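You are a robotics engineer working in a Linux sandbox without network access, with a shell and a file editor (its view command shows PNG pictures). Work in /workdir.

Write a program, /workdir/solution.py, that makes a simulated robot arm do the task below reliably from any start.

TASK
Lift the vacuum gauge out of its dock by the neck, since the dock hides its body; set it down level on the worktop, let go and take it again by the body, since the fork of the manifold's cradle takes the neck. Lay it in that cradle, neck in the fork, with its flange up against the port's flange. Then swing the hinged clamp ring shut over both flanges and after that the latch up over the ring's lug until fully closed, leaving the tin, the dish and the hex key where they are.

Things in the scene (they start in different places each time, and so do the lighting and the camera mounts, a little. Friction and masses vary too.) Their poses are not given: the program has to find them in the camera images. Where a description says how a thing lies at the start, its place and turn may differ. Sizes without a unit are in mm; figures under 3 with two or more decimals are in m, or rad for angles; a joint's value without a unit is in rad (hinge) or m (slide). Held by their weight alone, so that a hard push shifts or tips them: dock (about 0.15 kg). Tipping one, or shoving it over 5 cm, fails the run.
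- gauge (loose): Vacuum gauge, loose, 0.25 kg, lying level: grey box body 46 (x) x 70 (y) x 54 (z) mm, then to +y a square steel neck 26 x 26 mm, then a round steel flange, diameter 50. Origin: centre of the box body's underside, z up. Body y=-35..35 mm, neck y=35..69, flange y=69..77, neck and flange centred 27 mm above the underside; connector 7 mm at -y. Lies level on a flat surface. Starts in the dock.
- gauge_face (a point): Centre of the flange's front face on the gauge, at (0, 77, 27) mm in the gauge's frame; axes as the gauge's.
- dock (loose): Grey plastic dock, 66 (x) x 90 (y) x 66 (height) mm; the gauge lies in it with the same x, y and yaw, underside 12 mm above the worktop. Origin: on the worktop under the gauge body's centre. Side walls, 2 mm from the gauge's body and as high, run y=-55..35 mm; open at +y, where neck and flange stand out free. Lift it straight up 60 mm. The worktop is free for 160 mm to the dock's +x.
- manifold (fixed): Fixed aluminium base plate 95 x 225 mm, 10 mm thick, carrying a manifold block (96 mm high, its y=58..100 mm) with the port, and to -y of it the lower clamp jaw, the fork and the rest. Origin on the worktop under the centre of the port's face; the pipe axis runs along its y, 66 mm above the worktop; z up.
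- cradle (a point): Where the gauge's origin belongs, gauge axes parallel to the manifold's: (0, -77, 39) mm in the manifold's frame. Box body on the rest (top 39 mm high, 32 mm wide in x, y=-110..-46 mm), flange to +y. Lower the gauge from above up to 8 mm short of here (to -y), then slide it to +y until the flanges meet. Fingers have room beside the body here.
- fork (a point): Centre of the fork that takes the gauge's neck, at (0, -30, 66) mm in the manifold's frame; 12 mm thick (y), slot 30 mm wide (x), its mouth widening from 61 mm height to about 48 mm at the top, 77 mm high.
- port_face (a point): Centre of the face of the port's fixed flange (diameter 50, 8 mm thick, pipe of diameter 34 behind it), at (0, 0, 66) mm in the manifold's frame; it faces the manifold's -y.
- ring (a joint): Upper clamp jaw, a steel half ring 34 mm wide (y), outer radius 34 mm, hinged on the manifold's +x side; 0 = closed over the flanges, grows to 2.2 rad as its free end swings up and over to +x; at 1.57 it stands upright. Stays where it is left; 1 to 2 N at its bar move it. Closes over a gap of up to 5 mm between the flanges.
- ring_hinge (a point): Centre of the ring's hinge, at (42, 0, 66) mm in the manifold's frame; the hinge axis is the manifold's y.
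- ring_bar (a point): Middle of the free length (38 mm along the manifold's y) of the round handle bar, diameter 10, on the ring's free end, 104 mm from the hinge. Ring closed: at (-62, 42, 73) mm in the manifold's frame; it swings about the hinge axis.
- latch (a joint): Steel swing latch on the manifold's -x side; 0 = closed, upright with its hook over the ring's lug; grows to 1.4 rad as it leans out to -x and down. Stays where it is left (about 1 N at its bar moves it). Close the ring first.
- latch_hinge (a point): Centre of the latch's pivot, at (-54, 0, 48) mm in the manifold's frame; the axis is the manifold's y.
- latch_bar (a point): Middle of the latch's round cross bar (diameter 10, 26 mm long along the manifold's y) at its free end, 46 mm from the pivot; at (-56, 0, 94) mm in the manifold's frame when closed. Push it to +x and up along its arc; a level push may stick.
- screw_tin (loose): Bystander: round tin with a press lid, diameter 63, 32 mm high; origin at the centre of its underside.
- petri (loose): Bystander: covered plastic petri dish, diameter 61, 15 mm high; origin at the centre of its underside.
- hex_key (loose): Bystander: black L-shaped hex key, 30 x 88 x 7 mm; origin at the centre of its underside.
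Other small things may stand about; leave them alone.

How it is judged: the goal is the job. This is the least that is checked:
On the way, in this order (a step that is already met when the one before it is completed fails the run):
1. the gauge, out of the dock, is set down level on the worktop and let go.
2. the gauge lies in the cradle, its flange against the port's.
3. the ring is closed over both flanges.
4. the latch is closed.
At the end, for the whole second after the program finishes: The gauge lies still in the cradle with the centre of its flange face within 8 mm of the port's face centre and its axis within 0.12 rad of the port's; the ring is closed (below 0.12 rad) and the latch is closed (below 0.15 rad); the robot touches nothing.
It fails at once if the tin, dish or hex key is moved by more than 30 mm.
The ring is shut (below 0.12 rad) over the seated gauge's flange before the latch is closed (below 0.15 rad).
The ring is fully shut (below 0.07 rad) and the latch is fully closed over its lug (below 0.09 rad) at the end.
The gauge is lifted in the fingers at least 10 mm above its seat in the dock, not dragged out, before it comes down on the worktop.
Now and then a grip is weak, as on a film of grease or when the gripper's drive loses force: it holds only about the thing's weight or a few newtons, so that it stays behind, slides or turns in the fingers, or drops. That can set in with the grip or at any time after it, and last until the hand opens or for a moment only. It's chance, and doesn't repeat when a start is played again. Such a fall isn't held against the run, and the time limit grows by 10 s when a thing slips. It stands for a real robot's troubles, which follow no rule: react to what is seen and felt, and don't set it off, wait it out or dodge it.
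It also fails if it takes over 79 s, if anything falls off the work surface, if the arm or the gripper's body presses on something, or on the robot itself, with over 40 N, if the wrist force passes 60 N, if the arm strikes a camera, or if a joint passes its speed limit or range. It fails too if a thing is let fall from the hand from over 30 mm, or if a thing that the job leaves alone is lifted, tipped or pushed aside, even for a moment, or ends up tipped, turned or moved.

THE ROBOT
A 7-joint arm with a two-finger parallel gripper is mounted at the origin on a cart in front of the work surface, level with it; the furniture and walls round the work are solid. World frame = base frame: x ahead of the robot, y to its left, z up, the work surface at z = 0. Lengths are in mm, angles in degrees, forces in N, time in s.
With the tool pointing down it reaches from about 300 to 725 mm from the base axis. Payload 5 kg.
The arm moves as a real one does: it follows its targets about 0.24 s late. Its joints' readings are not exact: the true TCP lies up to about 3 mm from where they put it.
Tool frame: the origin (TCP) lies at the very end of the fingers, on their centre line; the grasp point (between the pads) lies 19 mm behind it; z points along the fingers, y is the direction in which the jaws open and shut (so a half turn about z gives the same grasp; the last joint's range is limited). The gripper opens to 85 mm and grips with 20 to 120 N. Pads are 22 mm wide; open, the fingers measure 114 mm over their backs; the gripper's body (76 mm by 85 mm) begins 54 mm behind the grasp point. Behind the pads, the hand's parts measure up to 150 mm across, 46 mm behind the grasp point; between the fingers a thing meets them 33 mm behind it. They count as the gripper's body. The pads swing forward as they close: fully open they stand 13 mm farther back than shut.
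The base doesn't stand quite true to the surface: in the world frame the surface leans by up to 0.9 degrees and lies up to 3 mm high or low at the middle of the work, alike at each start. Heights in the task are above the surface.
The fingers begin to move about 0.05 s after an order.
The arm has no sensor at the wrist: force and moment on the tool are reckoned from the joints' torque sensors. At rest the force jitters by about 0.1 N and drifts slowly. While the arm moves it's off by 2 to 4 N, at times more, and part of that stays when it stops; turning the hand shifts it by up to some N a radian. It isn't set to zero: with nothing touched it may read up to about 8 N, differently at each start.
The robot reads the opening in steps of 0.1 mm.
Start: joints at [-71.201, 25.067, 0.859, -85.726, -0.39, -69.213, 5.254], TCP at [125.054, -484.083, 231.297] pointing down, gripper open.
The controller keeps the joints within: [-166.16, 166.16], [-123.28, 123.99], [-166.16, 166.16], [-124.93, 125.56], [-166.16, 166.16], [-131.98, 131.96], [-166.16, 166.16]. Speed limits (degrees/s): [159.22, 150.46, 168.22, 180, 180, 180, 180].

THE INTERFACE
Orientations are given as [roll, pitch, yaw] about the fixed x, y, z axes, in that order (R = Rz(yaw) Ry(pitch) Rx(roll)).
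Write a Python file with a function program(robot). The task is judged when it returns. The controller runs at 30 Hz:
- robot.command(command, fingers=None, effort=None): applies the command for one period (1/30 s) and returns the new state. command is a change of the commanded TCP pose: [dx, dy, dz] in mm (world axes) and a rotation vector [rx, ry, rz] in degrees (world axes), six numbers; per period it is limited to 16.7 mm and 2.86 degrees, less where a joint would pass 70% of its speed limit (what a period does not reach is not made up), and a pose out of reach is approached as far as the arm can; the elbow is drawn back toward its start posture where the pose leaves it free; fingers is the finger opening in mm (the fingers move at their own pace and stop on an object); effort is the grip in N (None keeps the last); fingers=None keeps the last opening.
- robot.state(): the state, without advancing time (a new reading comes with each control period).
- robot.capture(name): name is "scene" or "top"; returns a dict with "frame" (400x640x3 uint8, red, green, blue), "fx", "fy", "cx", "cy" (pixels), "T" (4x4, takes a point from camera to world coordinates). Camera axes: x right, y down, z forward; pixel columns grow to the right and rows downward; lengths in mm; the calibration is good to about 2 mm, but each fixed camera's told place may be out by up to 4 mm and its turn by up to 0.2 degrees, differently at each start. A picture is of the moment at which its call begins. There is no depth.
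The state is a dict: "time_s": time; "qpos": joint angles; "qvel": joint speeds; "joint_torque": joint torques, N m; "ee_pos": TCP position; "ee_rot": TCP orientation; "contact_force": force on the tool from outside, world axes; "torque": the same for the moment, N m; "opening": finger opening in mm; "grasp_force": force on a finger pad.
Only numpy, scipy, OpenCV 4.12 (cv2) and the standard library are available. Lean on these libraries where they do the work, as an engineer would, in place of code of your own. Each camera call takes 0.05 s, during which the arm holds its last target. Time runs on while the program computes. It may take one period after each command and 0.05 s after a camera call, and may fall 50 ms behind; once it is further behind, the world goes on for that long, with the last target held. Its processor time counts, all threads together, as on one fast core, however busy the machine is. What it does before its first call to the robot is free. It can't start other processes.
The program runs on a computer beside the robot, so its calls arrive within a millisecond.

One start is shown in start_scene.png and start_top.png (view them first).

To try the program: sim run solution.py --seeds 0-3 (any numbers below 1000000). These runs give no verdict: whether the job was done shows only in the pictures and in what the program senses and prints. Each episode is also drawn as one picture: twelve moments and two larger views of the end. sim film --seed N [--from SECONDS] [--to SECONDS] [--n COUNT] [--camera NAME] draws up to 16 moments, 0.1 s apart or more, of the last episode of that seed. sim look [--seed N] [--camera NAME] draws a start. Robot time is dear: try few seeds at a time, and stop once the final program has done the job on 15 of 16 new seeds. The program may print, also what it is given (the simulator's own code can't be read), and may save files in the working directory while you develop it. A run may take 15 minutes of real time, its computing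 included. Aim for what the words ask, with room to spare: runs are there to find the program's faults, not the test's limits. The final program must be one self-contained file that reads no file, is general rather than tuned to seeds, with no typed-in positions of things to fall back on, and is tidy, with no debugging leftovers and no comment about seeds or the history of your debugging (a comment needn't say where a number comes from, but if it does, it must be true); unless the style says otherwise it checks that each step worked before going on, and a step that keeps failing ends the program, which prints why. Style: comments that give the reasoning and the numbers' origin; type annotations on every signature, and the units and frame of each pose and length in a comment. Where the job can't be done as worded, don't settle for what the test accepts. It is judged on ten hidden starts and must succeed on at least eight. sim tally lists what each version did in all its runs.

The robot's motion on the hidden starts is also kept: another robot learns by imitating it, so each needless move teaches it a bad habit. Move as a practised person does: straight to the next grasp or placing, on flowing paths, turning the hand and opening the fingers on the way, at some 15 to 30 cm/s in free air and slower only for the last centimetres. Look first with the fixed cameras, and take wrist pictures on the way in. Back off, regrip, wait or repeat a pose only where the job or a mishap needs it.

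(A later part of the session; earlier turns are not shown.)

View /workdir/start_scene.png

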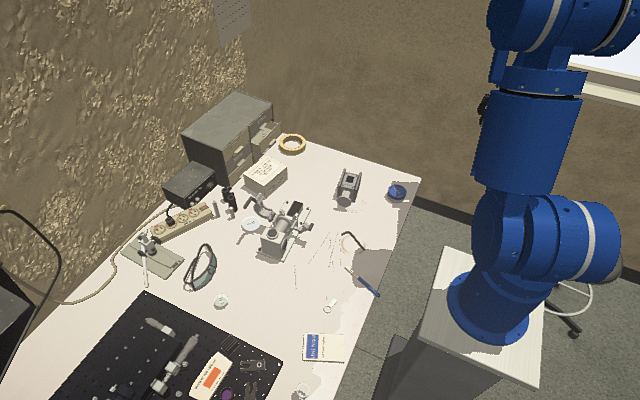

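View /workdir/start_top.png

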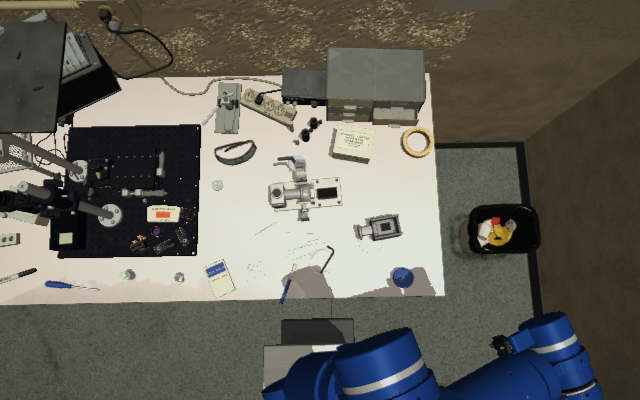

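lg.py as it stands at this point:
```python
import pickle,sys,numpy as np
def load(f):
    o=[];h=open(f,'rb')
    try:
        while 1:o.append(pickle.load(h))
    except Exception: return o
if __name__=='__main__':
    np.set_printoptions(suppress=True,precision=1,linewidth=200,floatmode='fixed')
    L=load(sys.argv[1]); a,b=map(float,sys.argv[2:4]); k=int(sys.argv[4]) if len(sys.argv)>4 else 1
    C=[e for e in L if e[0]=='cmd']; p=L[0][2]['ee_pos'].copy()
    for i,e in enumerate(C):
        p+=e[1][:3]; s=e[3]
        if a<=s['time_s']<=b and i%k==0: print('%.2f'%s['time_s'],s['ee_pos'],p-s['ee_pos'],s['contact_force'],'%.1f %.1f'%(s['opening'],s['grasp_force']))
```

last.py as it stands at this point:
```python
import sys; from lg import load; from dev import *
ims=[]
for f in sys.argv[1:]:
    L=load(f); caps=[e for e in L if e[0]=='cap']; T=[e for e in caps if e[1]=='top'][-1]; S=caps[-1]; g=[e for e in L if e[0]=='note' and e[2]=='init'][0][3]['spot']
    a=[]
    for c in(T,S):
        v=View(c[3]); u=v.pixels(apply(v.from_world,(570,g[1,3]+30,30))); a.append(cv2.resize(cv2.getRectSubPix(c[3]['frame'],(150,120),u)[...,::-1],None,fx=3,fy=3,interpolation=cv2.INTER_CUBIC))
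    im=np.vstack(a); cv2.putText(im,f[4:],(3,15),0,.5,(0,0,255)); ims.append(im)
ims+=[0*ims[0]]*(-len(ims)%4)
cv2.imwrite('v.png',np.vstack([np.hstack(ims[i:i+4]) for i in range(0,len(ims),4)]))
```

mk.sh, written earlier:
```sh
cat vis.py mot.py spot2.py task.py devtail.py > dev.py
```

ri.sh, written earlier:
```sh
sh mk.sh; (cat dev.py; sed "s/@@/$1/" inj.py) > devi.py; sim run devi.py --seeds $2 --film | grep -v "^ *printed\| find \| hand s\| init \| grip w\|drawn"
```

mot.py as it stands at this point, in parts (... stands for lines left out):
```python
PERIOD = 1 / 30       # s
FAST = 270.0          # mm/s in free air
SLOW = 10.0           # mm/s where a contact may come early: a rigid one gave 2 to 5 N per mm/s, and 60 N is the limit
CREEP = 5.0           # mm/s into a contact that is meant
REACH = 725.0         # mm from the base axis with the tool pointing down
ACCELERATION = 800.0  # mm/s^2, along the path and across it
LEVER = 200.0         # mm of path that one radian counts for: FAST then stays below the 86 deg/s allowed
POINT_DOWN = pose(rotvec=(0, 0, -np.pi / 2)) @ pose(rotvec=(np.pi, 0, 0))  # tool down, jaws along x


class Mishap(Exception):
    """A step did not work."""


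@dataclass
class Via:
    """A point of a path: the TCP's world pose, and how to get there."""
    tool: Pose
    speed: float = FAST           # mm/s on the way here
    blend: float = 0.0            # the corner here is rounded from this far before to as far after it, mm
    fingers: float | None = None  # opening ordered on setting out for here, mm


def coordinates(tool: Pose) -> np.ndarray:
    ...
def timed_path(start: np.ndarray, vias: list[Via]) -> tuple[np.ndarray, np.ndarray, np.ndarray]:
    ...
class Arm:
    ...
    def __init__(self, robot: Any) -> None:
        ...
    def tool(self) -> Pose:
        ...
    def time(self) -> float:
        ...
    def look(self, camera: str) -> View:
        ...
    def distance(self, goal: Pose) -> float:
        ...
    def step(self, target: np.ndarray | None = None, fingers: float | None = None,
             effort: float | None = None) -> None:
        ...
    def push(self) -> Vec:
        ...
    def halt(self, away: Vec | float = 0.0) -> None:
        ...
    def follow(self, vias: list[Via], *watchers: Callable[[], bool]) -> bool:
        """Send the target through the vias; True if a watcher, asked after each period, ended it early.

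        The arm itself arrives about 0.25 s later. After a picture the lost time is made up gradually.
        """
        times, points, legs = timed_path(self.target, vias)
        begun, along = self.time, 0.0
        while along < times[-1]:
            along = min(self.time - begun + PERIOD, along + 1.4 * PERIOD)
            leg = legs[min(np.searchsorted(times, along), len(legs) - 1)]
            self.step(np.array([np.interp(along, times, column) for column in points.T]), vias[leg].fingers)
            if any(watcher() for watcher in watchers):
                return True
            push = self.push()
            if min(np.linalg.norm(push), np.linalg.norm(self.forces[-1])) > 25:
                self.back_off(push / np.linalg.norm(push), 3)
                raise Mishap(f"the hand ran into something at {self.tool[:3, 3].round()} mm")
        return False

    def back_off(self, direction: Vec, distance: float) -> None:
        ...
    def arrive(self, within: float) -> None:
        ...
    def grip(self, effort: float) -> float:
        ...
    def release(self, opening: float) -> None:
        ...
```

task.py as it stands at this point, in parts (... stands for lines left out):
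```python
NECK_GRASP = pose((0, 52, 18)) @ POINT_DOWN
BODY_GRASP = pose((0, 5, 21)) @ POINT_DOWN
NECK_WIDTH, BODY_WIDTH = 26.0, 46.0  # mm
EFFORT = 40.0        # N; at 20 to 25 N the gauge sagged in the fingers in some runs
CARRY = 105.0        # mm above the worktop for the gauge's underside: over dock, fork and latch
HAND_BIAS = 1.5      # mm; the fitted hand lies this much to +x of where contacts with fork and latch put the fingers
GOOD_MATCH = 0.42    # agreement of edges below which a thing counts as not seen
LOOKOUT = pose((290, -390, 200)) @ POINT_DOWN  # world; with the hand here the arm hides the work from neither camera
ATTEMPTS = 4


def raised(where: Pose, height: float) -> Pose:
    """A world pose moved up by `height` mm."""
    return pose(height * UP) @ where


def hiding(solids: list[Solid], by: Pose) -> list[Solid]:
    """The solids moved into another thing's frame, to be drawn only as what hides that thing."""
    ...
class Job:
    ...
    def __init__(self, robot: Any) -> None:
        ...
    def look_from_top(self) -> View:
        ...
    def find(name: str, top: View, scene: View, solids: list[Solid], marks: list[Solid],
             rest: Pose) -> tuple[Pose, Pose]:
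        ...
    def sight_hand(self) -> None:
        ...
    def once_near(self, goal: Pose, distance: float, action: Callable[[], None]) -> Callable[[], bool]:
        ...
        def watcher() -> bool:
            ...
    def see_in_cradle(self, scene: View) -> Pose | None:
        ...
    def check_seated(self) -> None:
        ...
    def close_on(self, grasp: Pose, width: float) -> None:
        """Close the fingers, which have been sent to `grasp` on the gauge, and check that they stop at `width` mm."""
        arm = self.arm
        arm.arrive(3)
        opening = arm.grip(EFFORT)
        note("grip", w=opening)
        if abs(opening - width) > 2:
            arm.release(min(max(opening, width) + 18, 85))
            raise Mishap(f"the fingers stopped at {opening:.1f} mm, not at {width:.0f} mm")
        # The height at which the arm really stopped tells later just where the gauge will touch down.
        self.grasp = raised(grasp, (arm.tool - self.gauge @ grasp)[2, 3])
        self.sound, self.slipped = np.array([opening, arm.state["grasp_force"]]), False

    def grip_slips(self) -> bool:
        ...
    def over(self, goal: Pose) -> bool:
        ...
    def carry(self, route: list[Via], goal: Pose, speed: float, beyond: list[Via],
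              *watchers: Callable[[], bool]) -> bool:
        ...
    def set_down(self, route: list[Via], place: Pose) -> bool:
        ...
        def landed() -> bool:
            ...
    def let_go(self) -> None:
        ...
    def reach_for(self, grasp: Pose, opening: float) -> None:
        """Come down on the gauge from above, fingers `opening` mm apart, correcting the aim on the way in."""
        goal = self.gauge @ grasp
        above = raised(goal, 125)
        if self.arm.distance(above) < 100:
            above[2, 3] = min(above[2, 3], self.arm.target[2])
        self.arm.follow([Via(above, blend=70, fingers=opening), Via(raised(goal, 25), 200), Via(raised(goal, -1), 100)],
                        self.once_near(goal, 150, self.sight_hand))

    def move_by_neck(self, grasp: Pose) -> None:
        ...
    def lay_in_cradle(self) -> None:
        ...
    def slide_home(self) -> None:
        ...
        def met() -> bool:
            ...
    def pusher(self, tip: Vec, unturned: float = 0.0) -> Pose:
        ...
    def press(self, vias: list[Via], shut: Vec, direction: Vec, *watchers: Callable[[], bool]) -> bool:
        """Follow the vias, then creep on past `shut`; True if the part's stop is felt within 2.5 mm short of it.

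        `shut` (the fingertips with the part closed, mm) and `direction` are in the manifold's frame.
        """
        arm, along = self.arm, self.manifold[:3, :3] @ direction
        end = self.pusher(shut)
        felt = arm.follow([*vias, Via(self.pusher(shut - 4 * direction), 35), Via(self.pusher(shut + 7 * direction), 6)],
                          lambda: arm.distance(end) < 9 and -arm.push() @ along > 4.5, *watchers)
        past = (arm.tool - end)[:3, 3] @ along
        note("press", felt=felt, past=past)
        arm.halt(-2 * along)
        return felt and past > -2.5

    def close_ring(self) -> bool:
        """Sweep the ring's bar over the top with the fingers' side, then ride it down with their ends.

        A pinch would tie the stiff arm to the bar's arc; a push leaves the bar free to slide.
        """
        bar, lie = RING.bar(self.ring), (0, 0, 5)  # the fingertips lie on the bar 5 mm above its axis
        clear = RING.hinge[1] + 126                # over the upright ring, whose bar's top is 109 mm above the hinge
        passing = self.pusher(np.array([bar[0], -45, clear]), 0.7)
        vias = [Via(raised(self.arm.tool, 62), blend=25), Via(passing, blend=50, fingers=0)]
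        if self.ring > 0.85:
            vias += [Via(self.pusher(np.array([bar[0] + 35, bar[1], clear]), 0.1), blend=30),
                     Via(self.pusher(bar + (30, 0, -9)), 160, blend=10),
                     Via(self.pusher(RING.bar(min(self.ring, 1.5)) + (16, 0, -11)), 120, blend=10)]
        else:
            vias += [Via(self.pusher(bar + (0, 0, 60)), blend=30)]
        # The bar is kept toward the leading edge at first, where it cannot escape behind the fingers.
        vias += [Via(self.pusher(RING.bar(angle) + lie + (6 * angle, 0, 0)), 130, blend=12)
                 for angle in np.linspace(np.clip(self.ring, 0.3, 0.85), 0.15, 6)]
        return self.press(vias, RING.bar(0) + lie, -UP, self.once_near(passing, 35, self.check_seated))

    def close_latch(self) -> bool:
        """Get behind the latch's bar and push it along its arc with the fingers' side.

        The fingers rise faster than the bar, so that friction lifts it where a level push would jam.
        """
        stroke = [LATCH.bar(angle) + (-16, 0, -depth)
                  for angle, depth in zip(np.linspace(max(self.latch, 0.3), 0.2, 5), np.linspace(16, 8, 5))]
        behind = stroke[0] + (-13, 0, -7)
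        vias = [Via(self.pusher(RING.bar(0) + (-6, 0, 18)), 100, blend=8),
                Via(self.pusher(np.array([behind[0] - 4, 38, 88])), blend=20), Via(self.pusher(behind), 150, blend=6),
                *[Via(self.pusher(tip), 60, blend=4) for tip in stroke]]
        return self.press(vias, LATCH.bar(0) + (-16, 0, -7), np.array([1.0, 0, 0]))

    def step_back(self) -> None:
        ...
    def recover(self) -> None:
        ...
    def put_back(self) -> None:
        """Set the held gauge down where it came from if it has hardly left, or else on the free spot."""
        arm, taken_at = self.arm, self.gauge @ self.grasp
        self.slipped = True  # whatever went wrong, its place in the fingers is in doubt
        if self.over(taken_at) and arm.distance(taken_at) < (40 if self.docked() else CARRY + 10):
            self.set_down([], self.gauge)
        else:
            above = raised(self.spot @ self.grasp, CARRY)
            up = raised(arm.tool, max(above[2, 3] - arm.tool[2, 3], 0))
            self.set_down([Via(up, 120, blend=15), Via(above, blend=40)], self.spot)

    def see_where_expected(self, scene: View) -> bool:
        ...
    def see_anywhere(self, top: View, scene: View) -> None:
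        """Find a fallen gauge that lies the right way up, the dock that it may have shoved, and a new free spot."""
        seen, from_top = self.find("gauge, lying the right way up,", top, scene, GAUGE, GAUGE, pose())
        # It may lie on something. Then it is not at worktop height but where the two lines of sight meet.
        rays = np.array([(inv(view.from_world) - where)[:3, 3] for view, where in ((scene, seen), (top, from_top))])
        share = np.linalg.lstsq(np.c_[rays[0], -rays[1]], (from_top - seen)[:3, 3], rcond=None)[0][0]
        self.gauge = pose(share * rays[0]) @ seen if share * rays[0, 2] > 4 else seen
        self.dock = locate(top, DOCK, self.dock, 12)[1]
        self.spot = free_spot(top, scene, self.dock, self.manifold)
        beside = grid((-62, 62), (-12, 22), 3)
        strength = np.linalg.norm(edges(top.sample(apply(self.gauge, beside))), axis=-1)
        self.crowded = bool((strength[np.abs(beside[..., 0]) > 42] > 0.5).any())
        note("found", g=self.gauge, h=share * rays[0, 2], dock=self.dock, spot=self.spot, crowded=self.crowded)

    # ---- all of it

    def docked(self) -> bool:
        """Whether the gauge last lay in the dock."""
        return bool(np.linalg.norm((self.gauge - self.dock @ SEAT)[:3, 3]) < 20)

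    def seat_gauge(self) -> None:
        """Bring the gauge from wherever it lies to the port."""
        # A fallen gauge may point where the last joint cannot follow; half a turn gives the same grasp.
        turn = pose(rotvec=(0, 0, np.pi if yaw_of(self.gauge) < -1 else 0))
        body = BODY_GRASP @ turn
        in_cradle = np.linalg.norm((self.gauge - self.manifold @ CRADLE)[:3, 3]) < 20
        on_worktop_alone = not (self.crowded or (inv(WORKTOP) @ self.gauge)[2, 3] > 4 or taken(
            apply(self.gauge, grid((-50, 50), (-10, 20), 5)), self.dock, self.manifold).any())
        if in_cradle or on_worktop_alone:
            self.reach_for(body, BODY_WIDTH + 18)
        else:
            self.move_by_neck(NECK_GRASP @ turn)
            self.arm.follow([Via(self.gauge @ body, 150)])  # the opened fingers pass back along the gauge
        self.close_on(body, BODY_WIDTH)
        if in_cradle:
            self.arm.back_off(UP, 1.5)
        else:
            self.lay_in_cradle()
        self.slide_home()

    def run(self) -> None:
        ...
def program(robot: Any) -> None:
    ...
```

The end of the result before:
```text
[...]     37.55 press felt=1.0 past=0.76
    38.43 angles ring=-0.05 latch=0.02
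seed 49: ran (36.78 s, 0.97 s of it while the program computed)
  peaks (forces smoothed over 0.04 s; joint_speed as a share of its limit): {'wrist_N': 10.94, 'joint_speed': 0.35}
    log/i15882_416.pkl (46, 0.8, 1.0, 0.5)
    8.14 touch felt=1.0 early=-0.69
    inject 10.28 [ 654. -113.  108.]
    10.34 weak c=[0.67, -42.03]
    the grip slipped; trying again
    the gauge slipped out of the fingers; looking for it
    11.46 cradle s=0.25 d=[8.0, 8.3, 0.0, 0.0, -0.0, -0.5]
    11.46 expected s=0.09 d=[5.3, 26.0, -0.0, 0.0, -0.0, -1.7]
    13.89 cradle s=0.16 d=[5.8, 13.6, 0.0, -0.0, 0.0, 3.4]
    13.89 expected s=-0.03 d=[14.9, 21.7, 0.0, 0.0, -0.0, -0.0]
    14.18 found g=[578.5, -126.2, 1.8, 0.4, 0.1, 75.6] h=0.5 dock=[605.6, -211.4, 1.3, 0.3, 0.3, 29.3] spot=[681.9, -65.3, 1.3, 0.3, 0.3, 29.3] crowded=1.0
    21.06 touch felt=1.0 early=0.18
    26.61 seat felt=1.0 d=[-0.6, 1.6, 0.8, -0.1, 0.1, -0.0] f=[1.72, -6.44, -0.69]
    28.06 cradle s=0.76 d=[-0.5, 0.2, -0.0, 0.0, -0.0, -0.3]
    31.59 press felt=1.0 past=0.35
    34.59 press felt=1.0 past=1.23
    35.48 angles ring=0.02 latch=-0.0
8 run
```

```bash
cd /workdir; python3 - <<'E'
from lg import load
import numpy as np
L=load('log/i15871_492.pkl'); print([e[3] for e in L if e[0]=='note' and e[2]=='init'])
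E
python3 lg.py log/i15871_492.pkl 22.7 24.8 2; python3 last.py log/i15870_316.pkl log/i15871_492.pkl log/i15879_44.pkl; ls pics | grep _47
```

View /workdir/v.png

```text
[{'m': array([[ 9.94762208e-01,  1.02098581e-01,  4.90204570e-03,
         5.39234926e+02],
       [-1.02078357e-01,  9.94767440e-01, -4.21299966e-03,
         2.41588683e+02],
       [-5.30653673e-03,  3.69054007e-03,  9.99979110e-01,
         3.33649062e+00],
       [ 0.00000000e+00,  0.00000000e+00,  0.00000000e+00,
         1.00000000e+00]]), 'g': array([[ 9.68731388e-01, -2.48068899e-01,  4.61727872e-03,
         5.53699033e+02],
       [ 2.48089238e-01,  9.68726623e-01, -4.52329033e-03,
        -2.21256914e+02],
       [-3.35079317e-03,  5.52735048e-03,  9.99979110e-01,
         1.35408821e+01],
       [ 0.00000000e+00,  0.00000000e+00,  0.00000000e+00,
         1.00000000e+00]]), 'off': array([-0.25128211, -1.72325382, -0.00757496]), 'ring': 2.0300000000000016, 'latch': 0.9300000000000009, 'spot': array([[ 9.68731388e-01, -2.48068899e-01,  4.61727872e-03,
         6.27433730e+02],
       [ 2.48089238e-01,  9.68726623e-01, -4.52329033e-03,
        -1.46563365e+02],
       [-3.35079317e-03,  5.52735048e-03,  9.99979110e-01,
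         1.53803832e+00],
       [ 0.00000000e+00,  0.00000000e+00,  0.00000000e+00,
         1.00000000e+00]])}]
22.73 [481.1 292.7  82.2] [ 0.9  1.0 -1.4] [-0.7  1.5  0.9] 0.0 0.2
22.80 [481.1 292.6  81.8] [ 1.0  1.1 -1.3] [-0.3  2.8  7.6] 0.0 3.5
22.87 [481.0 292.5  81.4] [-0.1  0.1  2.7] [ 0.4  3.4 12.4] -0.0 5.9
22.93 [480.9 292.4  81.5] [-1.4  0.7  5.9] [ 3.5  4.6 10.9] -0.0 5.3
23.00 [480.7 292.3  81.5] [-4.8  1.6 10.8] [7.4 5.6 9.4] -0.0 4.6
23.07 [480.3 292.3  81.6] [-10.0   2.1  12.9] [7.1 2.8 8.2] -0.0 4.1
23.13 [479.3 293.2  82.6] [-17.6   1.5  11.6] [-0.8  0.9  0.5] -0.0 0.0
23.20 [476.1 294.3  84.5] [-26.6   0.8   9.1] [-0.3  0.9  1.5] 0.0 0.0
23.27 [468.9 293.7  86.8] [-31.9   1.7   6.2] [0.5 1.1 0.4] 0.0 0.0
23.33 [459.0 292.9  89.0] [-30.9   1.4   2.1] [-0.2  1.5  1.4] 0.0 0.0
23.40 [449.9 293.5  90.5] [-27.3  -2.2  -2.8] [-0.3  1.4  0.2] 0.0 0.0
23.47 [440.9 293.6  90.8] [-21.4  -7.6  -8.5] [-1.1  0.8  0.2] 0.0 0.0
23.53 [433.2 292.8  89.6] [-14.2 -13.8 -14.3] [ 0.0  0.9 -0.2] 0.0 0.0
23.60 [427.2 290.4  86.7] [ -8.3 -18.6 -18.3] [0.7 0.4 0.7] 0.0 0.0
23.67 [423.2 286.2  82.2] [ -4.3 -21.1 -20.4] [0.4 0.2 0.7] 0.0 0.0
23.73 [420.5 281.3  77.4] [ -1.4 -20.7 -19.7] [0.2 1.2 1.1] 0.0 0.0
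23.80 [418.8 277.0  73.2] [  2.4 -18.7 -16.6] [-0.2 -0.0  1.2] 0.0 0.0
23.87 [418.7 272.4  69.7] [  6.0 -15.0 -11.7] [0.1 2.5 2.1] 0.0 0.0
23.93 [419.7 267.7  66.5] [  8.5 -10.6  -6.6] [1.5 1.9 0.7] 0.0 0.0
24.00 [421.7 263.5  63.9] [ 9.7 -6.8 -1.8] [ 1.5  2.0 -0.2] 0.0 0.0
24.07 [422.8 259.4  61.6] [11.2 -3.0  3.6] [ 1.1  0.8 -0.3] 0.0 0.0
24.13 [425.1 257.2  60.6] [11.1 -1.0  8.0] [0.6 0.8 1.0] 0.0 0.0
24.20 [429.6 257.4  62.0] [ 8.9 -1.5  9.8] [0.6 3.1 1.1] 0.0 0.0
24.27 [432.7 257.1  64.6] [ 8.4 -1.4 10.2] [0.4 2.6 1.0] 0.0 0.0
24.33 [434.5 256.7  66.9] [ 9.4 -1.3 10.8] [-6.4  5.9  5.4] -0.0 3.9
24.40 [436.1 256.3  69.1] [10.8 -1.3 11.3] [-11.7   7.8   9.3] -0.0 6.5
24.47 [437.9 256.0  71.3] [12.0 -1.2 11.6] [-14.8  10.5  12.8] -0.0 8.3
24.53 [440.2 255.6  73.7] [13.0 -1.2 11.5] [-18.2  11.7  17.9] -0.0 9.8
24.60 [443.3 255.3  76.2] [-10.6   4.5   4.3] [-4.5  3.1  7.1] -0.0 3.0
24.67 [444.8 255.7  77.1] [-6.6  1.1 -1.6] [-2.1  1.0  0.4] 0.0 0.7
24.73 [444.8 255.0  77.3] [-6.7  1.8 -1.8] [0.8 2.3 0.6] 0.0 0.0
24.80 [442.8 253.6  76.9] [-4.7  3.2 -1.3] [0.6 2.4 0.8] 0.0 0.0
film_47_10.png
film_47_11.png
film_47_12.png
film_47_13.png
film_47_2.png
film_47_3.png
film_47_4.png
film_47_5.png
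film_47_6.png
film_47_7.png
film_47_8.png
film_47_9.png
film_82_47.png
```

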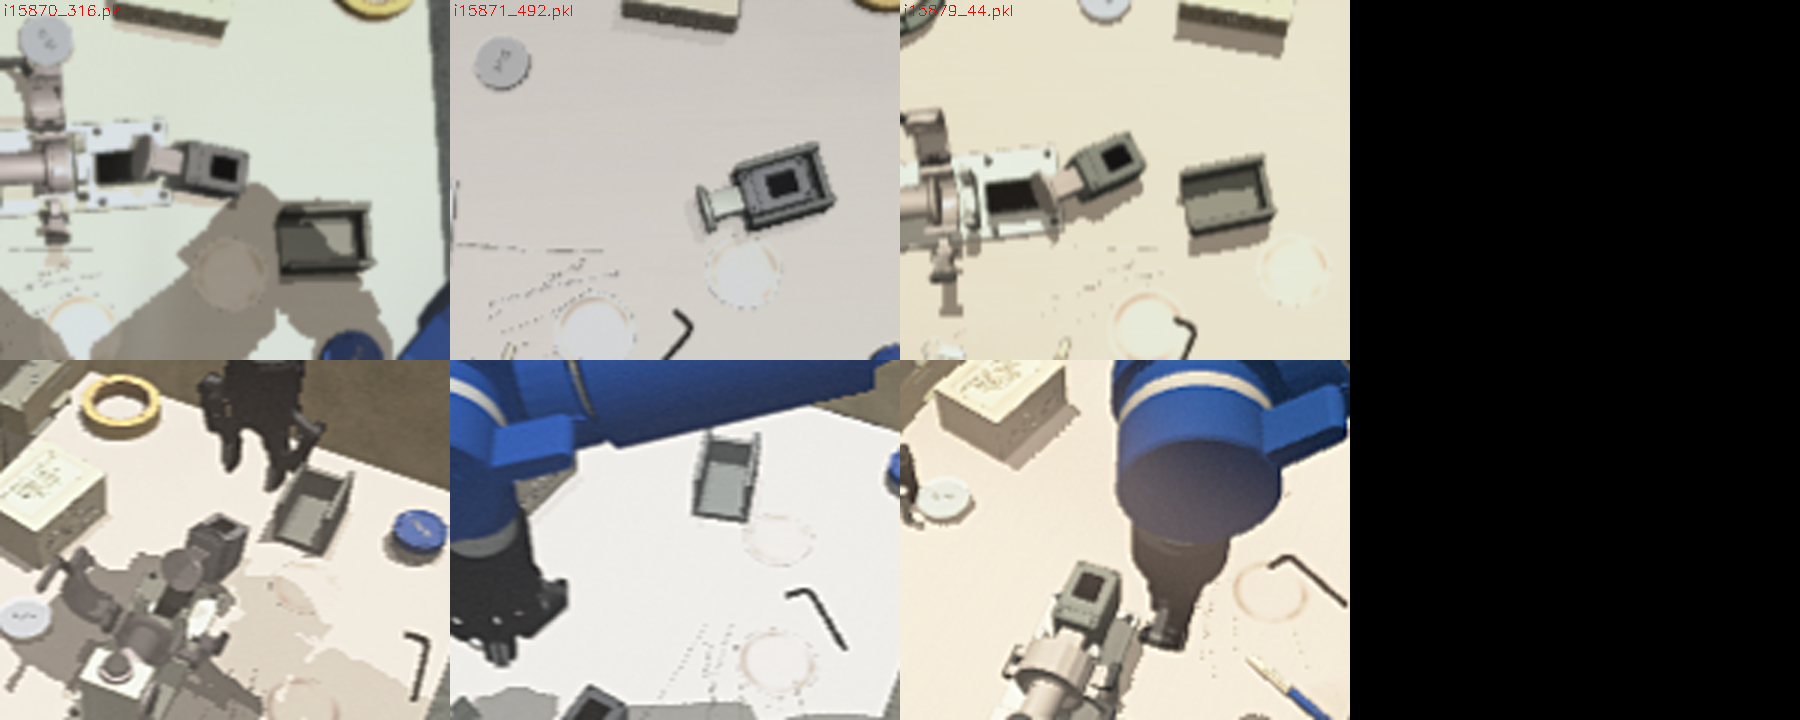

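```bash
cd /workdir; cat > an4.py <<'E'
import glob,sys; from lg import load; import numpy as np
rows=[]
for f in sum([glob.glob(p) for p in sys.argv[1:]],[]):
    L=load(f); N=[e for e in L if e[0]=='note']; P=[e[1] for e in N if e[2]=='press']
    if len(P)<2: continue
    i=[e[3] for e in N if e[2]=='init'][0]; C=[e[3] for e in L if e[0]=='cmd']
    g=lambda a,b:max(s['grasp_force'] for s in C if a<s['time_s']<b)
    rows.append((i['latch'],g(P[0]+.6,P[1]-.6),i['ring'],g(P[0]-2.8,P[0]-.2)))
r=np.array(rows); np.set_printoptions(suppress=True,precision=1,linewidth=250)
for a in(0,2): o=r[r[:,a].argsort()]; print(' '.join('%.2f:%.1f'%(x[a],x[a+1]) for x in o))
E
python3 an4.py 'log/i15*' 'log/r154*'
```

```text
0.49:0.3 0.51:0.4 0.53:0.4 0.56:0.4 0.59:0.3 0.60:0.4 0.63:0.8 0.64:1.1 0.64:0.9 0.66:0.8 0.67:1.2 0.68:2.7 0.74:3.4 0.75:0.4 0.75:2.0 0.79:3.3 0.82:2.0 0.87:1.6 0.88:7.4 0.90:5.2 0.90:6.0 0.91:4.5 0.92:5.5
1.66:0.5 1.70:0.6 1.71:1.2 1.72:0.6 1.75:0.6 1.77:0.6 1.78:0.5 1.79:0.8 1.80:0.6 1.80:0.7 1.82:1.2 1.82:0.7 1.88:0.7 1.89:1.4 1.90:0.8 1.92:1.0 1.93:1.7 1.94:0.8 1.95:0.8 1.95:1.0 2.01:2.2 2.03:1.1 2.05:1.6
```

```bash
cd /workdir; python3 - <<'E'
s=open('mot.py').read()
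s=s.replace('''    """A step did not work."""
''','''    """A step did not work."""


class Blocked(Mishap):
    """The hand ran into something."""
''').replace('raise Mishap(f"the hand ran','raise Blocked(f"the hand ran')
open('mot.py','w').write(s)
t=open('task.py').read()
def sub(a,b,new):
    global t
    i=t.index(a); j=t.index(b,i); t=t[:i]+new+t[j:]
sub("        felt = arm.follow([*vias, Via(self.pusher(shut - 4","        past = ",'''        vias = [*vias, Via(self.pusher(shut - 4 * direction), 35), Via(self.pusher(shut + 7 * direction), 6)]
        try:
            felt = arm.follow(vias, lambda: arm.distance(end) < 9 and -arm.push() @ along > 4.5, *watchers)
        except Blocked as why:
            print(why)
            return False
''')
t=t.replace("bar + (30, 0, -9)","bar + (30, 0, -12 - 14 * max(self.ring - 1.5, 0))")
sub("        The fingers rise faster than the bar","        vias = [Via(self.pusher(RING.bar(0) + (-6",'''        The wider the latch stands open, the lower the fingers start. They then rise about twice as fast as
        the bar, so that friction lifts it where a flatter push would jam. The pads' length limits the depth.
        """
        stroke = [LATCH.bar(angle) + (-16, 0, -min(7 + 22 * angle ** 2, 30))
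                  for angle in np.linspace(max(self.latch, 0.3), 0.2, 6)]
        behind = stroke[0] + (-11, 0, -6)
''')
sub("        # It may lie on something.","        self.dock = locate(top",'''        if np.linalg.norm((seen - from_top)[:3, 3]) > 4:
            # The cameras disagree about where it would be on the worktop: one of its ends lies on something.
            def fit(pitch: float) -> tuple[float, Pose]:
                low_end = pose((0, -35 if pitch > 0 else 77, 0))
                guess = from_top @ low_end @ pose(rotvec=(pitch, 0, 0)) @ inv(low_end)
                top_score, above = locate(top, GAUGE, guess, 5, 4)
                scene_score, aslant = locate(scene, GAUGE, above, 3, 3)
                return top_score + scene_score - 0.02 * np.linalg.norm((aslant - above)[:3, 3]), above

            seen = max(map(fit, np.radians(np.arange(-30, 43, 6))), key=lambda item: item[0])[1]
        self.gauge = seen
''')
t=t.replace('''        beside = grid((-62, 62), (-12, 22), 3)
''','''        beside = grid((-62, 62), (-12, 22), 3) + (0, 0, 27)  # where the fingers come down, at half the body's height
''').replace('h=share * rays[0, 2], ','')
t=t.replace("(inv(WORKTOP) @ self.gauge)[2, 3] > 4 or taken(","self.gauge[2, 2] < 0.997 or taken(")
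sub("        above = raised(goal, 125)","                        self.once_near(goal, 150",'''        above = goal @ pose((0, 0, -125))
        if self.arm.distance(above) < 100:
            above[2, 3] = min(above[2, 3], self.arm.target[2])
        self.arm.follow([Via(above, blend=70, fingers=opening), Via(goal @ pose((0, 0, -25)), 200), Via(goal, 100)],
''')
t=t.replace("self.grasp = raised(grasp, (arm.tool - self.gauge @ grasp)[2, 3])","self.grasp = raised(grasp, (inv(self.gauge) @ arm.tool - grasp)[2, 3])")
t=t.replace('''        if self.over(taken_at) and arm''','''        if self.level() and self.over(taken_at) and arm''').replace("self.gauge[2, 2] < 0.997 or taken(","not self.level() or taken(")
t=t.replace('''    def seat_gauge(''','''    def level(self) -> bool:
        """Whether the gauge last lay within 4 degrees of level."""
        return bool(self.gauge[2, 2] > np.cos(np.radians(4)))

    def seat_gauge(''')
t=t.replace("def raised(where: Pose, height: float) -> Pose:\n    \"\"\"A world pose moved up by `height` mm.","def raised(where: Pose, height: float) -> Pose:\n    \"\"\"A pose moved up by `height` mm in its parent frame.")
t=t.replace("arm.arrive(3)\n        opening","arm.arrive(3.5)\n        opening")
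open('task.py','w').write(t)
E
sh mk.sh; sed -n '/def run/,$p' task.py; sh ri.sh "[(46,1.4,1.0,0.5)]" 46-48;  sim run dev.py --seeds 47 | grep "press\|peaks\|log/\|Stop"
```

```text
    def run(self) -> None:
        """Do the job, starting over from what the cameras show when a step fails."""
        for attempt in range(1, ATTEMPTS + 1):
            try:
                self.seat_gauge()
                ring_shut = self.close_ring()
                break
            except Mishap as why:
                if attempt == ATTEMPTS:
                    raise
                print(f"{why}; trying again")
                self.recover()
        if not ring_shut:
            self.step_back()
            if not self.close_ring():
                raise Mishap("the ring does not shut")
        for _ in range(2):
            latch_shut = self.close_latch()
            self.step_back()
            if latch_shut and self.latch < 0.2:
                return
        raise Mishap("the latch does not shut")


def program(robot: Any) -> None:
    try:
        Job(robot).run()
    except Mishap as why:
        print(f"Stopped: {why}.")
seed 46: ran (15.4 s, 1.08 s of it while the program computed)
  peaks (forces smoothed over 0.04 s; joint_speed as a share of its limit): {'wrist_N': 10.7, 'joint_speed': 0.22}
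    log/i16017_131.pkl (46, 1.4, 1.0, 0.5)
    7.58 touch felt=1.0 early=-0.07
    inject 10.2 [588. -90. 124.]
    10.27 weak c=[0.67, -42.12]
    the gauge slipped out of the fingers; trying again
    11.48 cradle s=0.19 d=[13.1, -11.4, 0.0, 0.0, -0.0, -3.2]
    11.48 expected s=0.49 d=[16.4, -27.8, 0.0, 0.0, -0.0, -5.2]
    13.78 cradle s=0.16 d=[13.5, -11.9, 0.0, 0.0, -0.0, -2.9]
    13.78 expected s=0.02 d=[10.4, 19.6, -0.0, -0.0, 0.0, 0.9]
    Stopped: the gauge, lying the right way up, is not to be seen.
seed 47: ran (32.25 s, 0.98 s of it while the program computed)
  peaks (forces smoothed over 0.04 s; joint_speed as a share of its limit): {'wrist_N': 13.71, 'joint_speed': 0.34}
    log/i16018_826.pkl (46, 1.4, 1.0, 0.5)
    7.78 touch felt=1.0 early=-0.08
    inject 10.42 [579.  -7. 131.]
    10.48 weak c=[0.67, -42.11]
    the grip slipped; trying again
    the gauge slipped out of the fingers; looking for it
    11.60 cradle s=0.1 d=[5.2, -10.3, 0.0, -0.0, 0.0, 4.6]
    11.60 expected s=0.1 d=[7.7, 0.2, 0.0, -0.0, 0.0, 0.8]
    14.17 cradle s=0.23 d=[-0.1, 14.5, -0.0, -0.0, 0.0, 0.5]
    14.17 expected s=0.03 d=[-18.3, 20.0, 0.0, 0.0, -0.0, -0.0]
    14.42 found g=[502.0, 13.9, 2.7, 0.3, 0.2, 21.9] dock=[553.3, -220.9, 1.5, 0.3, 0.2, 14.1] spot=[627.4, -146.6, 1.5, 0.3, 0.2, 14.1] crowded=0.0
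    21.68 seat felt=1.0 d=[1.0, 1.0, 1.5, -0.0, -0.1, -0.2] f=[-2.87, -7.28, 0.61]
    23.17 cradle s=0.74 d=[2.2, 1.1, -0.0, -0.0, 0.0, 0.9]
    27.10 press felt=1.0 past=0.15
    30.07 press felt=1.0 past=-0.64
    30.95 angles ring=0.01 latch=0.01
seed 48: ran (37.13 s, 1.31 s of it while the program computed)
  peaks (forces smoothed over 0.04 s; joint_speed as a share of its limit): {'wrist_N': 13.02, 'joint_speed': 0.31}
    log/i16018_745.pkl (46, 1.4, 1.0, 0.5)
    8.06 touch felt=1.0 early=-0.11
    inject 10.68 [562.  86. 130.]
    10.74 weak c=[0.67, -36.73]
    the grip slipped; trying again
    the gauge slipped out of the fingers; looking for it
    11.93 cradle s=0.25 d=[1.8, -6.8, 0.0, 0.0, -0.0, -1.6]
    11.93 expected s=0.2 d=[-10.8, -28.7, -0.0, 0.0, -0.0, -0.2]
    14.62 cradle s=0.21 d=[2.8, -4.6, 0.0, -0.0, 0.0, 0.1]
    14.62 expected s=0.13 d=[-3.5, -23.4, -0.0, 0.0, -0.0, -0.1]
    15.19 found g=[575.7, 13.7, 13.1, 18.1, 3.4, 19.6] dock=[547.0, -109.4, 2.0, 0.2, 0.3, 9.9] spot=[454.2, -31.3, 2.7, 0.2, 0.3, 9.9] crowded=1.0
    21.84 touch felt=1.0 early=0.54
    27.16 seat felt=1.0 d=[0.2, 0.3, 2.0, -0.1, -0.0, -0.2] f=[0.89, -8.19, 0.44]
    28.61 cradle s=0.82 d=[1.6, 0.6, -0.0, -0.0, 0.0, 0.7]
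    32.24 press felt=1.0 past=0.19
    34.94 press felt=1.0 past=0.58
    35.83 angles ring=-0.05 latch=0.02
3 run
  peaks (forces smoothed over 0.04 s; joint_speed as a share of its limit): {'wrist_N': 11.23, 'joint_speed': 0.32}
    log/r16062_990.pkl
    19.06 press felt=1.0 past=-0.05
    22.52 press felt=1.0 past=1.57
```

```bash
cd /workdir; python3 last.py log/i16017_131.pkl; cat > inj2.py <<'E'


MODE = "@@"
_once = set()
def once(k):
    if k in _once or k not in MODE: return False
    _once.add(k); print("fault", k); return True
_sh, _pr, _co, _rf = Job.slide_home, Job.press, Job.close_on, Job.reach_for
def sh(s):
    if once("A"): s.arm.follow([Via(s.manifold @ CRADLE @ pose((0, -5, 1.5)) @ s.grasp, 8)]); s.let_go()
    else: _sh(s)
def pr(s, vias, shut, d, *w):
    if (d[2] < 0 and once("B")) or (d[0] > 0 and once("C")):
        s.arm.follow(vias[:-3], *w); s.arm.arrive(2); return False
    return _pr(s, vias, shut, d, *w)
def co(s, g, w):
    _co(s, g, w)
    if w > 40 and once("D"): s.grasp = raised(s.grasp, -5)
def rf(s, g, o):
    if once("E"): g = pose((0, 10, 0)) @ g
    elif once("F"): g = pose((0, -10, 0)) @ g
    _rf(s, g, o)
Job.slide_home, Job.press, Job.close_on, Job.reach_for = sh, pr, co, rf
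E
for m in ABC:50 DE:51 F:52; do (cat dev.py; sed "s/@@/${m%:*}/" inj2.py) > devi.py; sim run devi.py --seeds ${m#*:} | grep -v "^ *printed\| find \| hand s\| init \|drawn"; done
```

View /workdir/v.png

```text
seed 50: ran (30.32 s, 0.64 s of it while the program computed)
  peaks (forces smoothed over 0.04 s; joint_speed as a share of its limit): {'wrist_N': 58.86, 'joint_speed': 0.3}
    log/r16112_698.pkl
    4.26 grip w=25.06
    7.49 touch felt=1.0 early=0.17
    8.79 grip w=45.43
    fault A
    fault B
    14.22 cradle s=0.68 d=[-0.3, -4.8, 0.0, 0.0, -0.0, -0.3]
    the gauge is not up against the port; trying again
    14.84 cradle s=0.69 d=[-0.3, -4.9, 0.0, 0.0, -0.0, -0.3]
    16.82 grip w=45.43
    18.56 seat felt=1.0 d=[0.1, -3.7, 0.0, -0.2, -0.0, -0.7] f=[-1.15, -6.04, -0.2]
    20.01 cradle s=0.68 d=[0.2, -2.6, -0.0, 0.0, -0.0, -1.1]
    the gauge is not up against the port; trying again
    20.62 cradle s=0.67 d=[0.1, -2.6, -0.0, 0.0, -0.0, -1.2]
    22.61 grip w=45.43
    23.77 seat felt=1.0 d=[0.8, -3.6, -0.0, -0.2, -0.1, -0.3] f=[4.81, -8.74, -2.95]
    25.23 cradle s=0.67 d=[1.0, -2.5, -0.0, 0.0, -0.0, -0.8]
    the gauge is not up against the port; trying again
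    25.84 cradle s=0.67 d=[0.9, -2.6, -0.0, 0.0, -0.0, -0.9]
    27.86 grip w=45.56
    Stopped: the hand ran into something at [515. 103.  68.] mm.
1 run
seed 51: ran (27.52 s, 0.75 s of it while the program computed)
  peaks (forces smoothed over 0.04 s; joint_speed as a share of its limit): {'wrist_N': 41.62, 'joint_speed': 0.34}
    log/r16150_279.pkl
    fault E
    4.37 grip w=46.9
    the fingers stopped at 46.9 mm, not at 26 mm; trying again
    5.48 cradle s=0.2 d=[2.8, 5.9, 0.0, -0.0, 0.0, 3.6]
    5.48 expected s=0.74 d=[0.3, -0.1, 0.0, -0.0, 0.0, 0.8]
    7.23 grip w=25.06
    10.53 touch felt=1.0 early=-0.05
    11.83 grip w=45.43
    fault D
    15.55 early early=3.35
    17.58 seat felt=1.0 d=[0.0, 3.0, 7.0, -0.3, 0.0, -0.0] f=[-2.49, -11.74, -14.07]
    19.03 cradle s=0.85 d=[0.9, 1.3, 0.0, -0.0, 0.0, 0.7]
    22.67 press felt=1.0 past=0.04
    25.33 press felt=1.0 past=-0.59
    26.22 angles ring=0.01 latch=0.02
1 run
seed 52: ran (8.57 s, 1.04 s of it while the program computed)
  peaks (forces smoothed over 0.04 s; joint_speed as a share of its limit): {'wrist_N': 31.2, 'joint_speed': 0.29}
    log/r16191_110.pkl
    fault F
    4.14 grip w=42.61
    the fingers stopped at 42.6 mm, not at 26 mm; trying again
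    5.29 cradle s=0.23 d=[-1.3, 2.8, -0.0, -0.0, 0.0, 0.4]
    5.29 expected s=0.54 d=[10.5, -4.3, -0.0, 0.0, -0.0, -0.8]
    6.96 cradle s=0.24 d=[-1.3, 2.9, -0.0, -0.0, 0.0, 0.5]
    6.96 expected s=0.58 d=[10.4, -4.3, -0.0, 0.0, -0.0, -0.8]
    Stopped: the gauge, lying the right way up, is not to be seen.
1 run
```

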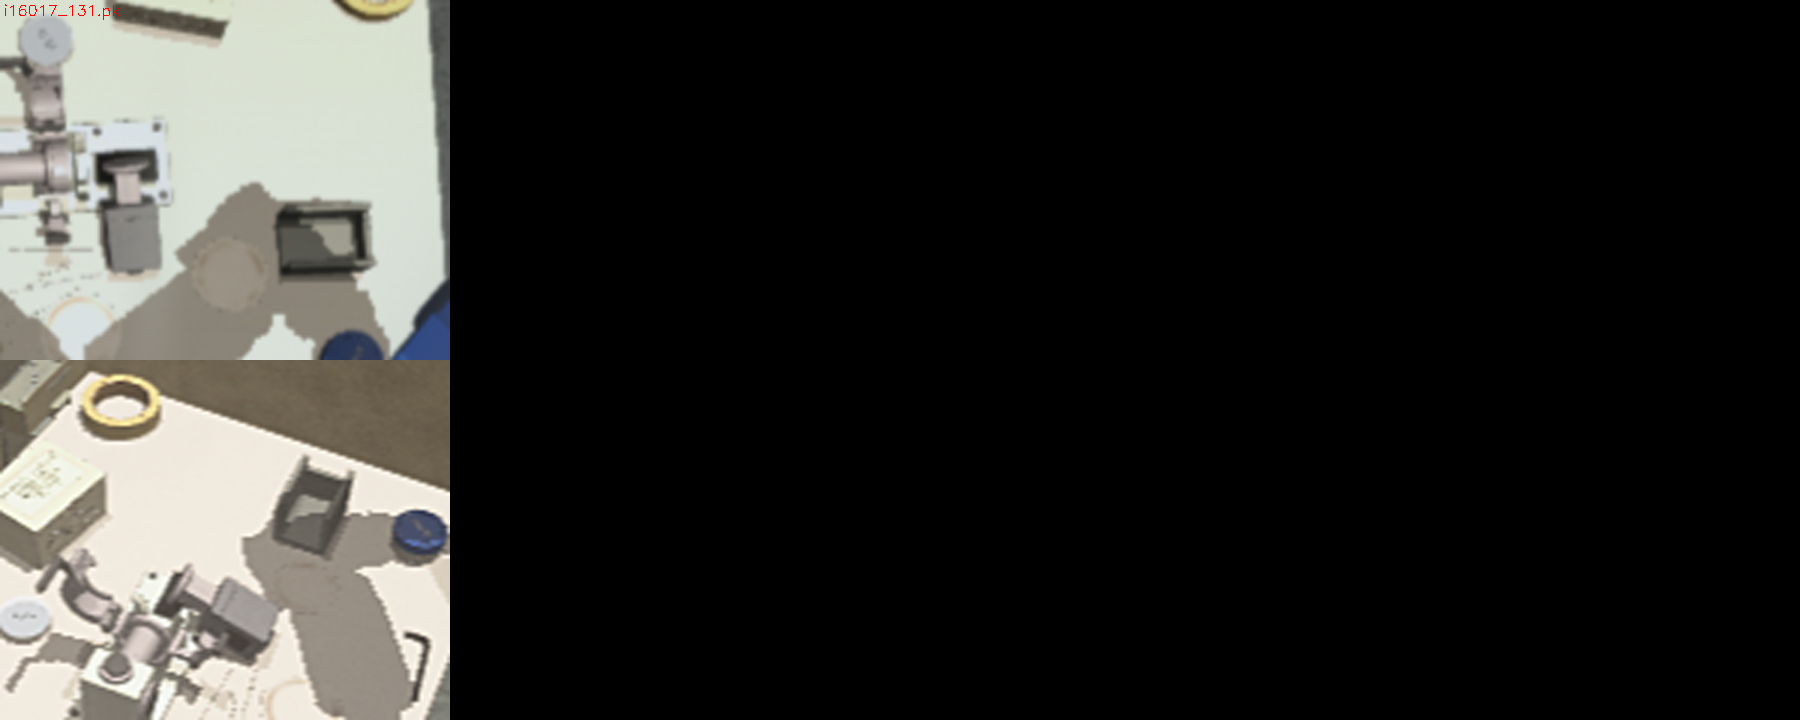

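```bash
cd /workdir; python3 lg.py log/r16112_698.pkl 16.2 18.8 2; echo; python3 lg.py log/r16112_698.pkl 27.4 29 2; echo; python3 lg.py log/r16150_279.pkl 15.3 17.7 2
```

```text
16.23 [518.6 100.3  89.5] [ -1.1   0.3 -25.6] [ 0.7 -0.0  0.3] 64.1 0.0
16.29 [518.5 100.3  82.1] [ -1.0   0.3 -19.1] [1.1 1.6 0.1] 64.1 0.0
16.36 [518.1 100.2  75.6] [ -0.6   0.5 -12.7] [ 1.6  1.5 -1.3] 64.1 0.0
16.43 [517.6 100.0  70.8] [-0.1  0.6 -7.8] [ 0.4  0.6 -1.3] 64.1 0.0
16.49 [517.4  99.9  67.8] [ 0.1  0.7 -4.8] [ 0.2  0.5 -0.5] 64.1 0.0
16.56 [517.5 100.0  66.3] [-0.0  0.7 -3.3] [ 0.0  0.7 -0.9] 64.1 0.0
16.62 [517.7 100.0  65.6] [-0.2  0.6  0.6] [ 0.1  1.0 -1.2] 62.6 0.0
16.69 [517.6 100.0  65.5] [-0.1  0.7  0.7] [-0.3  1.0 -1.1] 53.3 0.0
16.76 [517.8 100.0  65.7] [-0.4  0.6  0.6] [7.7 2.2 1.0] 45.4 40.9
16.82 [517.8 100.0  65.7] [-0.3  0.6  0.6] [ 0.8  2.9 19.2] 45.4 43.3
16.89 [517.8 100.0  65.7] [ 0.0 -0.0  9.5] [ 0.5  3.2 19.4] 45.4 43.3
16.96 [517.8 100.0  65.7] [-0.0 -0.0  1.5] [ 0.6  2.9 19.2] 45.4 43.3
17.02 [517.8 100.0  65.7] [-0.0 -0.0  1.5] [ 0.6  3.0 19.4] 45.4 43.3
17.09 [517.8 100.0  65.7] [0.0 0.0 1.5] [ 0.8  2.9 19.2] 45.4 43.3
17.16 [517.8 100.0  65.7] [-0.0 -0.0  1.5] [ 0.7  3.3 19.4] 45.4 43.3
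17.23 [517.8 100.0  65.7] [-0.0  0.0  1.5] [ 0.6  3.1 19.4] 45.4 43.3
17.29 [517.8 100.0  65.7] [-0.0 -0.0  1.5] [ 0.6  2.8 19.2] 45.4 43.3
17.36 [517.8 100.0  65.7] [-0.0 -0.0  1.5] [ 0.6  2.9 19.3] 45.4 43.3
17.43 [517.8 100.0  65.7] [-0.1  0.3  1.5] [ 0.4  2.6 19.4] 45.4 43.3
17.49 [517.8 100.0  65.7] [-0.1  0.6  1.5] [ 0.3  2.5 19.3] 45.4 43.3
17.56 [517.8 100.0  65.7] [-0.3  1.1  1.5] [ 0.4  2.5 19.3] 45.4 43.3
17.62 [517.8 100.0  65.7] [-0.4  1.6  1.5] [ 0.1  2.0 19.7] 45.4 43.3
17.69 [517.8 100.0  65.7] [-0.5  2.2  1.5] [ 0.2  1.6 19.6] 45.4 43.3
17.76 [517.8 100.0  65.7] [-0.7  2.7  1.5] [-0.0  1.9 19.7] 45.4 43.3
17.82 [517.8 100.0  65.7] [-0.8  3.2  1.5] [-0.3  1.4 19.8] 45.4 43.3
17.89 [517.8 100.0  65.7] [-0.9  3.7  1.5] [-0.4  1.2 19.6] 45.4 43.3
17.96 [517.8 100.0  65.7] [-1.0  4.2  1.5] [-0.2  0.9 19.8] 45.4 43.3
18.02 [517.8 100.0  65.7] [-1.2  4.8  1.5] [-1.6  3.8 19.3] 45.4 43.3
18.09 [517.8  99.9  65.7] [-1.3  5.3  1.5] [-1.1  3.3 18.3] 45.4 43.3
18.16 [517.8  99.9  65.7] [-1.4  5.8  1.5] [-0.3  0.7 16.4] 45.4 43.2
18.23 [517.8 100.0  65.7] [-1.6  6.3  1.5] [-0.1 -2.0 11.4] 45.4 42.5
18.29 [517.7 100.3  65.7] [-1.7  6.5  1.5] [ 0.3 -1.7 10.2] 45.4 42.4
18.36 [517.7 100.8  65.7] [-1.7  6.5  1.5] [-0.1 -1.8 10.3] 45.4 42.4
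18.43 [517.6 101.2  65.7] [-1.8  6.6  1.5] [-0.3 -1.7  9.6] 45.4 42.3
18.49 [517.5 101.6  65.7] [-1.8  6.7  1.5] [ 0.9 -1.8 13.6] 45.4 42.5
18.56 [517.3 101.8  65.7] [-1.7  7.0  1.5] [ 0.9 -3.2 19.1] 45.4 43.1
18.62 [517.2 102.1  65.7] [ 0.2 -0.8 -0.0] [ 0.6 -3.6 20.1] 45.4 43.2
18.69 [516.7 102.3  65.4] [ 0.7 -1.0  0.3] [ 0.3 -0.2  0.6] 51.3 0.0
18.76 [515.9 103.1  64.9] [ 1.5 -1.7  0.8] [-0.7  0.6 -1.0] 61.0 0.0

27.46 [516.5 101.8  69.1] [ 0.4  0.9 -6.1] [-3.0  0.2 -0.2] 64.1 0.0
27.52 [516.6 101.8  67.0] [ 0.3  0.9 -4.0] [-2.6  0.8  0.1] 64.1 0.0
27.59 [516.8 101.8  66.1] [ 0.1  0.9 -3.1] [-2.4  0.9 -0.0] 64.1 0.0
27.66 [517.0 101.9  65.7] [-0.0  0.8  0.4] [-2.7  0.9 -0.2] 62.6 0.0
27.73 [516.8 101.8  65.6] [0.1 0.9 0.5] [-2.5  1.0  0.2] 53.3 0.0
27.79 [517.0 102.1  65.7] [-0.1  0.6  0.4] [-0.5 -0.4 18.4] 45.6 38.2
27.86 [517.0 102.1  65.6] [-0.1  0.6  0.5] [-10.7   1.1  50.2] 45.6 42.0
27.93 [517.1 102.1  65.6] [-0.1 -0.0  9.5] [-12.4   2.2  58.9] 45.6 43.0
27.99 [517.2 102.1  65.7] [-0.2 -0.0  1.4] [-8.3  1.0 30.4] 45.6 39.8
28.06 [517.3 102.1  65.7] [-0.3 -0.0  1.4] [-6.8  0.1 22.5] 45.6 38.7
28.12 [517.4 102.1  65.7] [-0.4 -0.0  1.4] [-8.3  1.4 30.7] 45.6 39.7
28.19 [517.5 102.1  65.7] [-0.5 -0.0  1.5] [-9.2  2.0 36.2] 45.6 40.3
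28.26 [517.6 102.1  65.6] [-0.6 -0.0  1.5] [-9.6  2.9 40.2] 45.6 40.8
28.32 [517.7 102.1  65.6] [-0.7 -0.0  1.5] [-10.2   2.9  44.2] 45.6 41.2
28.39 [517.8 102.1  65.6] [-0.7 -0.0  1.5] [-10.8   3.0  47.6] 45.6 41.6
28.46 [517.8 102.1  65.6] [-0.9  0.2  1.5] [-11.5   3.1  50.6] 45.6 42.0
28.52 [517.9 102.1  65.6] [-1.7  0.9 10.8] [-12.1   2.9  54.0] 45.6 42.3
28.59 [518.0 102.1  65.7] [-0.6  0.2  2.8] [-4.5 -1.3 12.8] 45.6 38.5
28.66 [518.2 102.6  66.1] [-0.8 -0.3  2.4] [-2.2  0.7 -2.5] 45.4 41.0
28.73 [518.0 103.0  66.2] [-0.6 -0.7  2.4] [-1.9  1.1 -2.2] 45.4 41.1
28.79 [517.3 102.7  66.3] [ 0.1 -0.4  2.3] [-1.8 -0.0 -2.4] 45.4 41.1
28.86 [517.4 102.6  66.8] [ 0.1 -0.3  1.8] [-1.6  0.1 -2.9] 45.4 41.1
28.93 [517.6 102.5  67.4] [-0.2 -0.1  1.1] [-1.6 -0.6 -3.0] 45.4 41.1
28.99 [517.6 102.2  68.1] [-0.2  0.1  0.5] [-1.4 -0.2 -2.6] 45.4 41.1

15.35 [524.5  82.8  65.4] [-0.2  0.3 -3.3] [ 1.1 -1.4  0.1] 45.4 43.0
15.42 [524.5  82.8  64.6] [-0.1  0.3 -3.2] [ 1.6 -1.3  0.2] 45.4 43.0
15.48 [524.4  82.8  63.8] [-0.1  0.4 -3.1] [ 1.3 -1.0  0.5] 45.4 43.0
15.55 [524.4  82.7  63.3] [-0.0  0.5 -3.1] [-2.9  1.7 37.7] 45.4 47.2
15.62 [524.4  82.7  63.3] [0.0 0.0 9.5] [-0.9  3.0 46.6] 45.4 48.6
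15.68 [524.3  82.6  63.3] [0.1 0.0 1.5] [ 6.9  2.7 33.3] 45.4 47.1
15.75 [524.1  82.6  63.3] [0.3 0.1 1.5] [ 6.8  2.2 29.7] 45.4 46.6
15.82 [523.9  82.5  63.3] [0.5 0.2 1.5] [ 6.0  2.1 26.9] 45.4 46.2
15.88 [523.7  82.4  63.4] [0.7 0.3 1.5] [ 5.1  1.4 22.5] 45.4 45.7
15.95 [523.5  82.3  63.4] [0.9 0.4 1.4] [ 5.0  0.8 17.9] 45.4 45.2
16.02 [523.3  82.2  63.4] [1.1 0.5 1.4] [ 4.0  0.0 13.4] 45.4 44.8
16.08 [523.1  82.1  63.4] [1.3 0.5 1.4] [ 3.5 -0.2 10.3] 45.4 44.4
16.15 [522.9  82.1  63.4] [1.5 0.9 1.4] [ 3.0 -0.2  7.6] 45.4 44.0
16.22 [522.7  82.1  63.5] [1.7 1.2 1.4] [ 2.8 -0.8  5.7] 45.4 43.7
16.28 [522.6  82.1  63.5] [1.9 1.7 1.3] [ 2.0 -1.6  2.2] 45.4 43.3
16.35 [523.2  82.4  63.9] [1.3 1.9 0.9] [ 1.5 -2.1 -0.5] 45.4 43.0
16.42 [524.4  83.1  64.5] [0.1 1.8 0.3] [ 1.2 -1.9 -1.3] 45.4 43.0
16.48 [524.8  83.5  65.1] [-0.3  1.8 -0.3] [ 0.8 -1.2 -1.0] 45.4 43.0
16.55 [524.8  84.0  65.2] [-0.2  1.9 -0.4] [ 1.2 -1.2 -1.6] 45.4 43.0
16.62 [524.7  84.5  65.0] [ 0.0  2.0 -0.2] [ 1.2 -0.6 -2.2] 45.4 43.0
16.68 [524.5  84.9  64.8] [ 0.2  2.1 -0.0] [ 1.4 -0.7 -2.3] 45.4 43.0
16.75 [524.5  85.4  64.9] [ 0.2  2.1 -0.0] [ 1.2 -0.7 -2.6] 45.4 43.0
16.82 [524.6  85.9  65.0] [ 0.2  2.1 -0.2] [ 1.5 -0.8 -2.4] 45.4 43.0
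16.88 [524.7  86.5  65.2] [ 0.1  2.1 -0.3] [ 1.4 -1.0 -2.1] 45.4 43.0
16.95 [524.8  87.0  65.3] [ 0.0  2.1 -0.4] [ 1.4 -1.1 -2.4] 45.4 43.0
17.02 [524.9  87.5  65.3] [ 0.0  2.1 -0.5] [ 1.7 -1.0 -2.1] 45.4 43.0
17.08 [524.9  88.0  65.3] [ 0.0  2.2 -0.5] [ 1.3 -0.8 -2.0] 45.4 43.0
17.15 [524.9  88.5  65.3] [ 0.1  2.2 -0.5] [ 1.1 -0.9 -1.7] 45.4 43.0
17.22 [524.9  89.1  65.3] [ 0.1  2.2 -0.5] [ 1.0 -0.6 -2.1] 45.4 43.0
17.28 [525.0  89.6  65.3] [ 0.1  2.2 -0.5] [ 1.0 -0.1 -1.7] 45.4 43.0
17.35 [524.9  89.7  65.3] [ 0.1  2.6 -0.5] [ 1.3 -4.6 -1.7] 45.4 43.0
17.42 [525.0  89.7  65.4] [ 0.2  3.1 -0.6] [ 0.4 -5.0 -1.6] 45.4 42.9
17.48 [524.9  89.7  65.4] [ 0.2  3.7 -0.6] [ 0.9 -9.0 -0.9] 45.4 43.0
17.55 [524.9  89.7  65.4] [ 0.3  4.2 -0.6] [  0.6 -10.1  -0.9] 45.4 43.1
17.62 [524.9  89.7  65.5] [-0.0 -0.5 -0.0] [  0.8 -12.5  -0.5] 45.4 43.1
17.68 [524.9  89.9  65.5] [-0.0 -0.7 -0.0] [ 1.2  0.5 -0.0] 46.9 0.0
```

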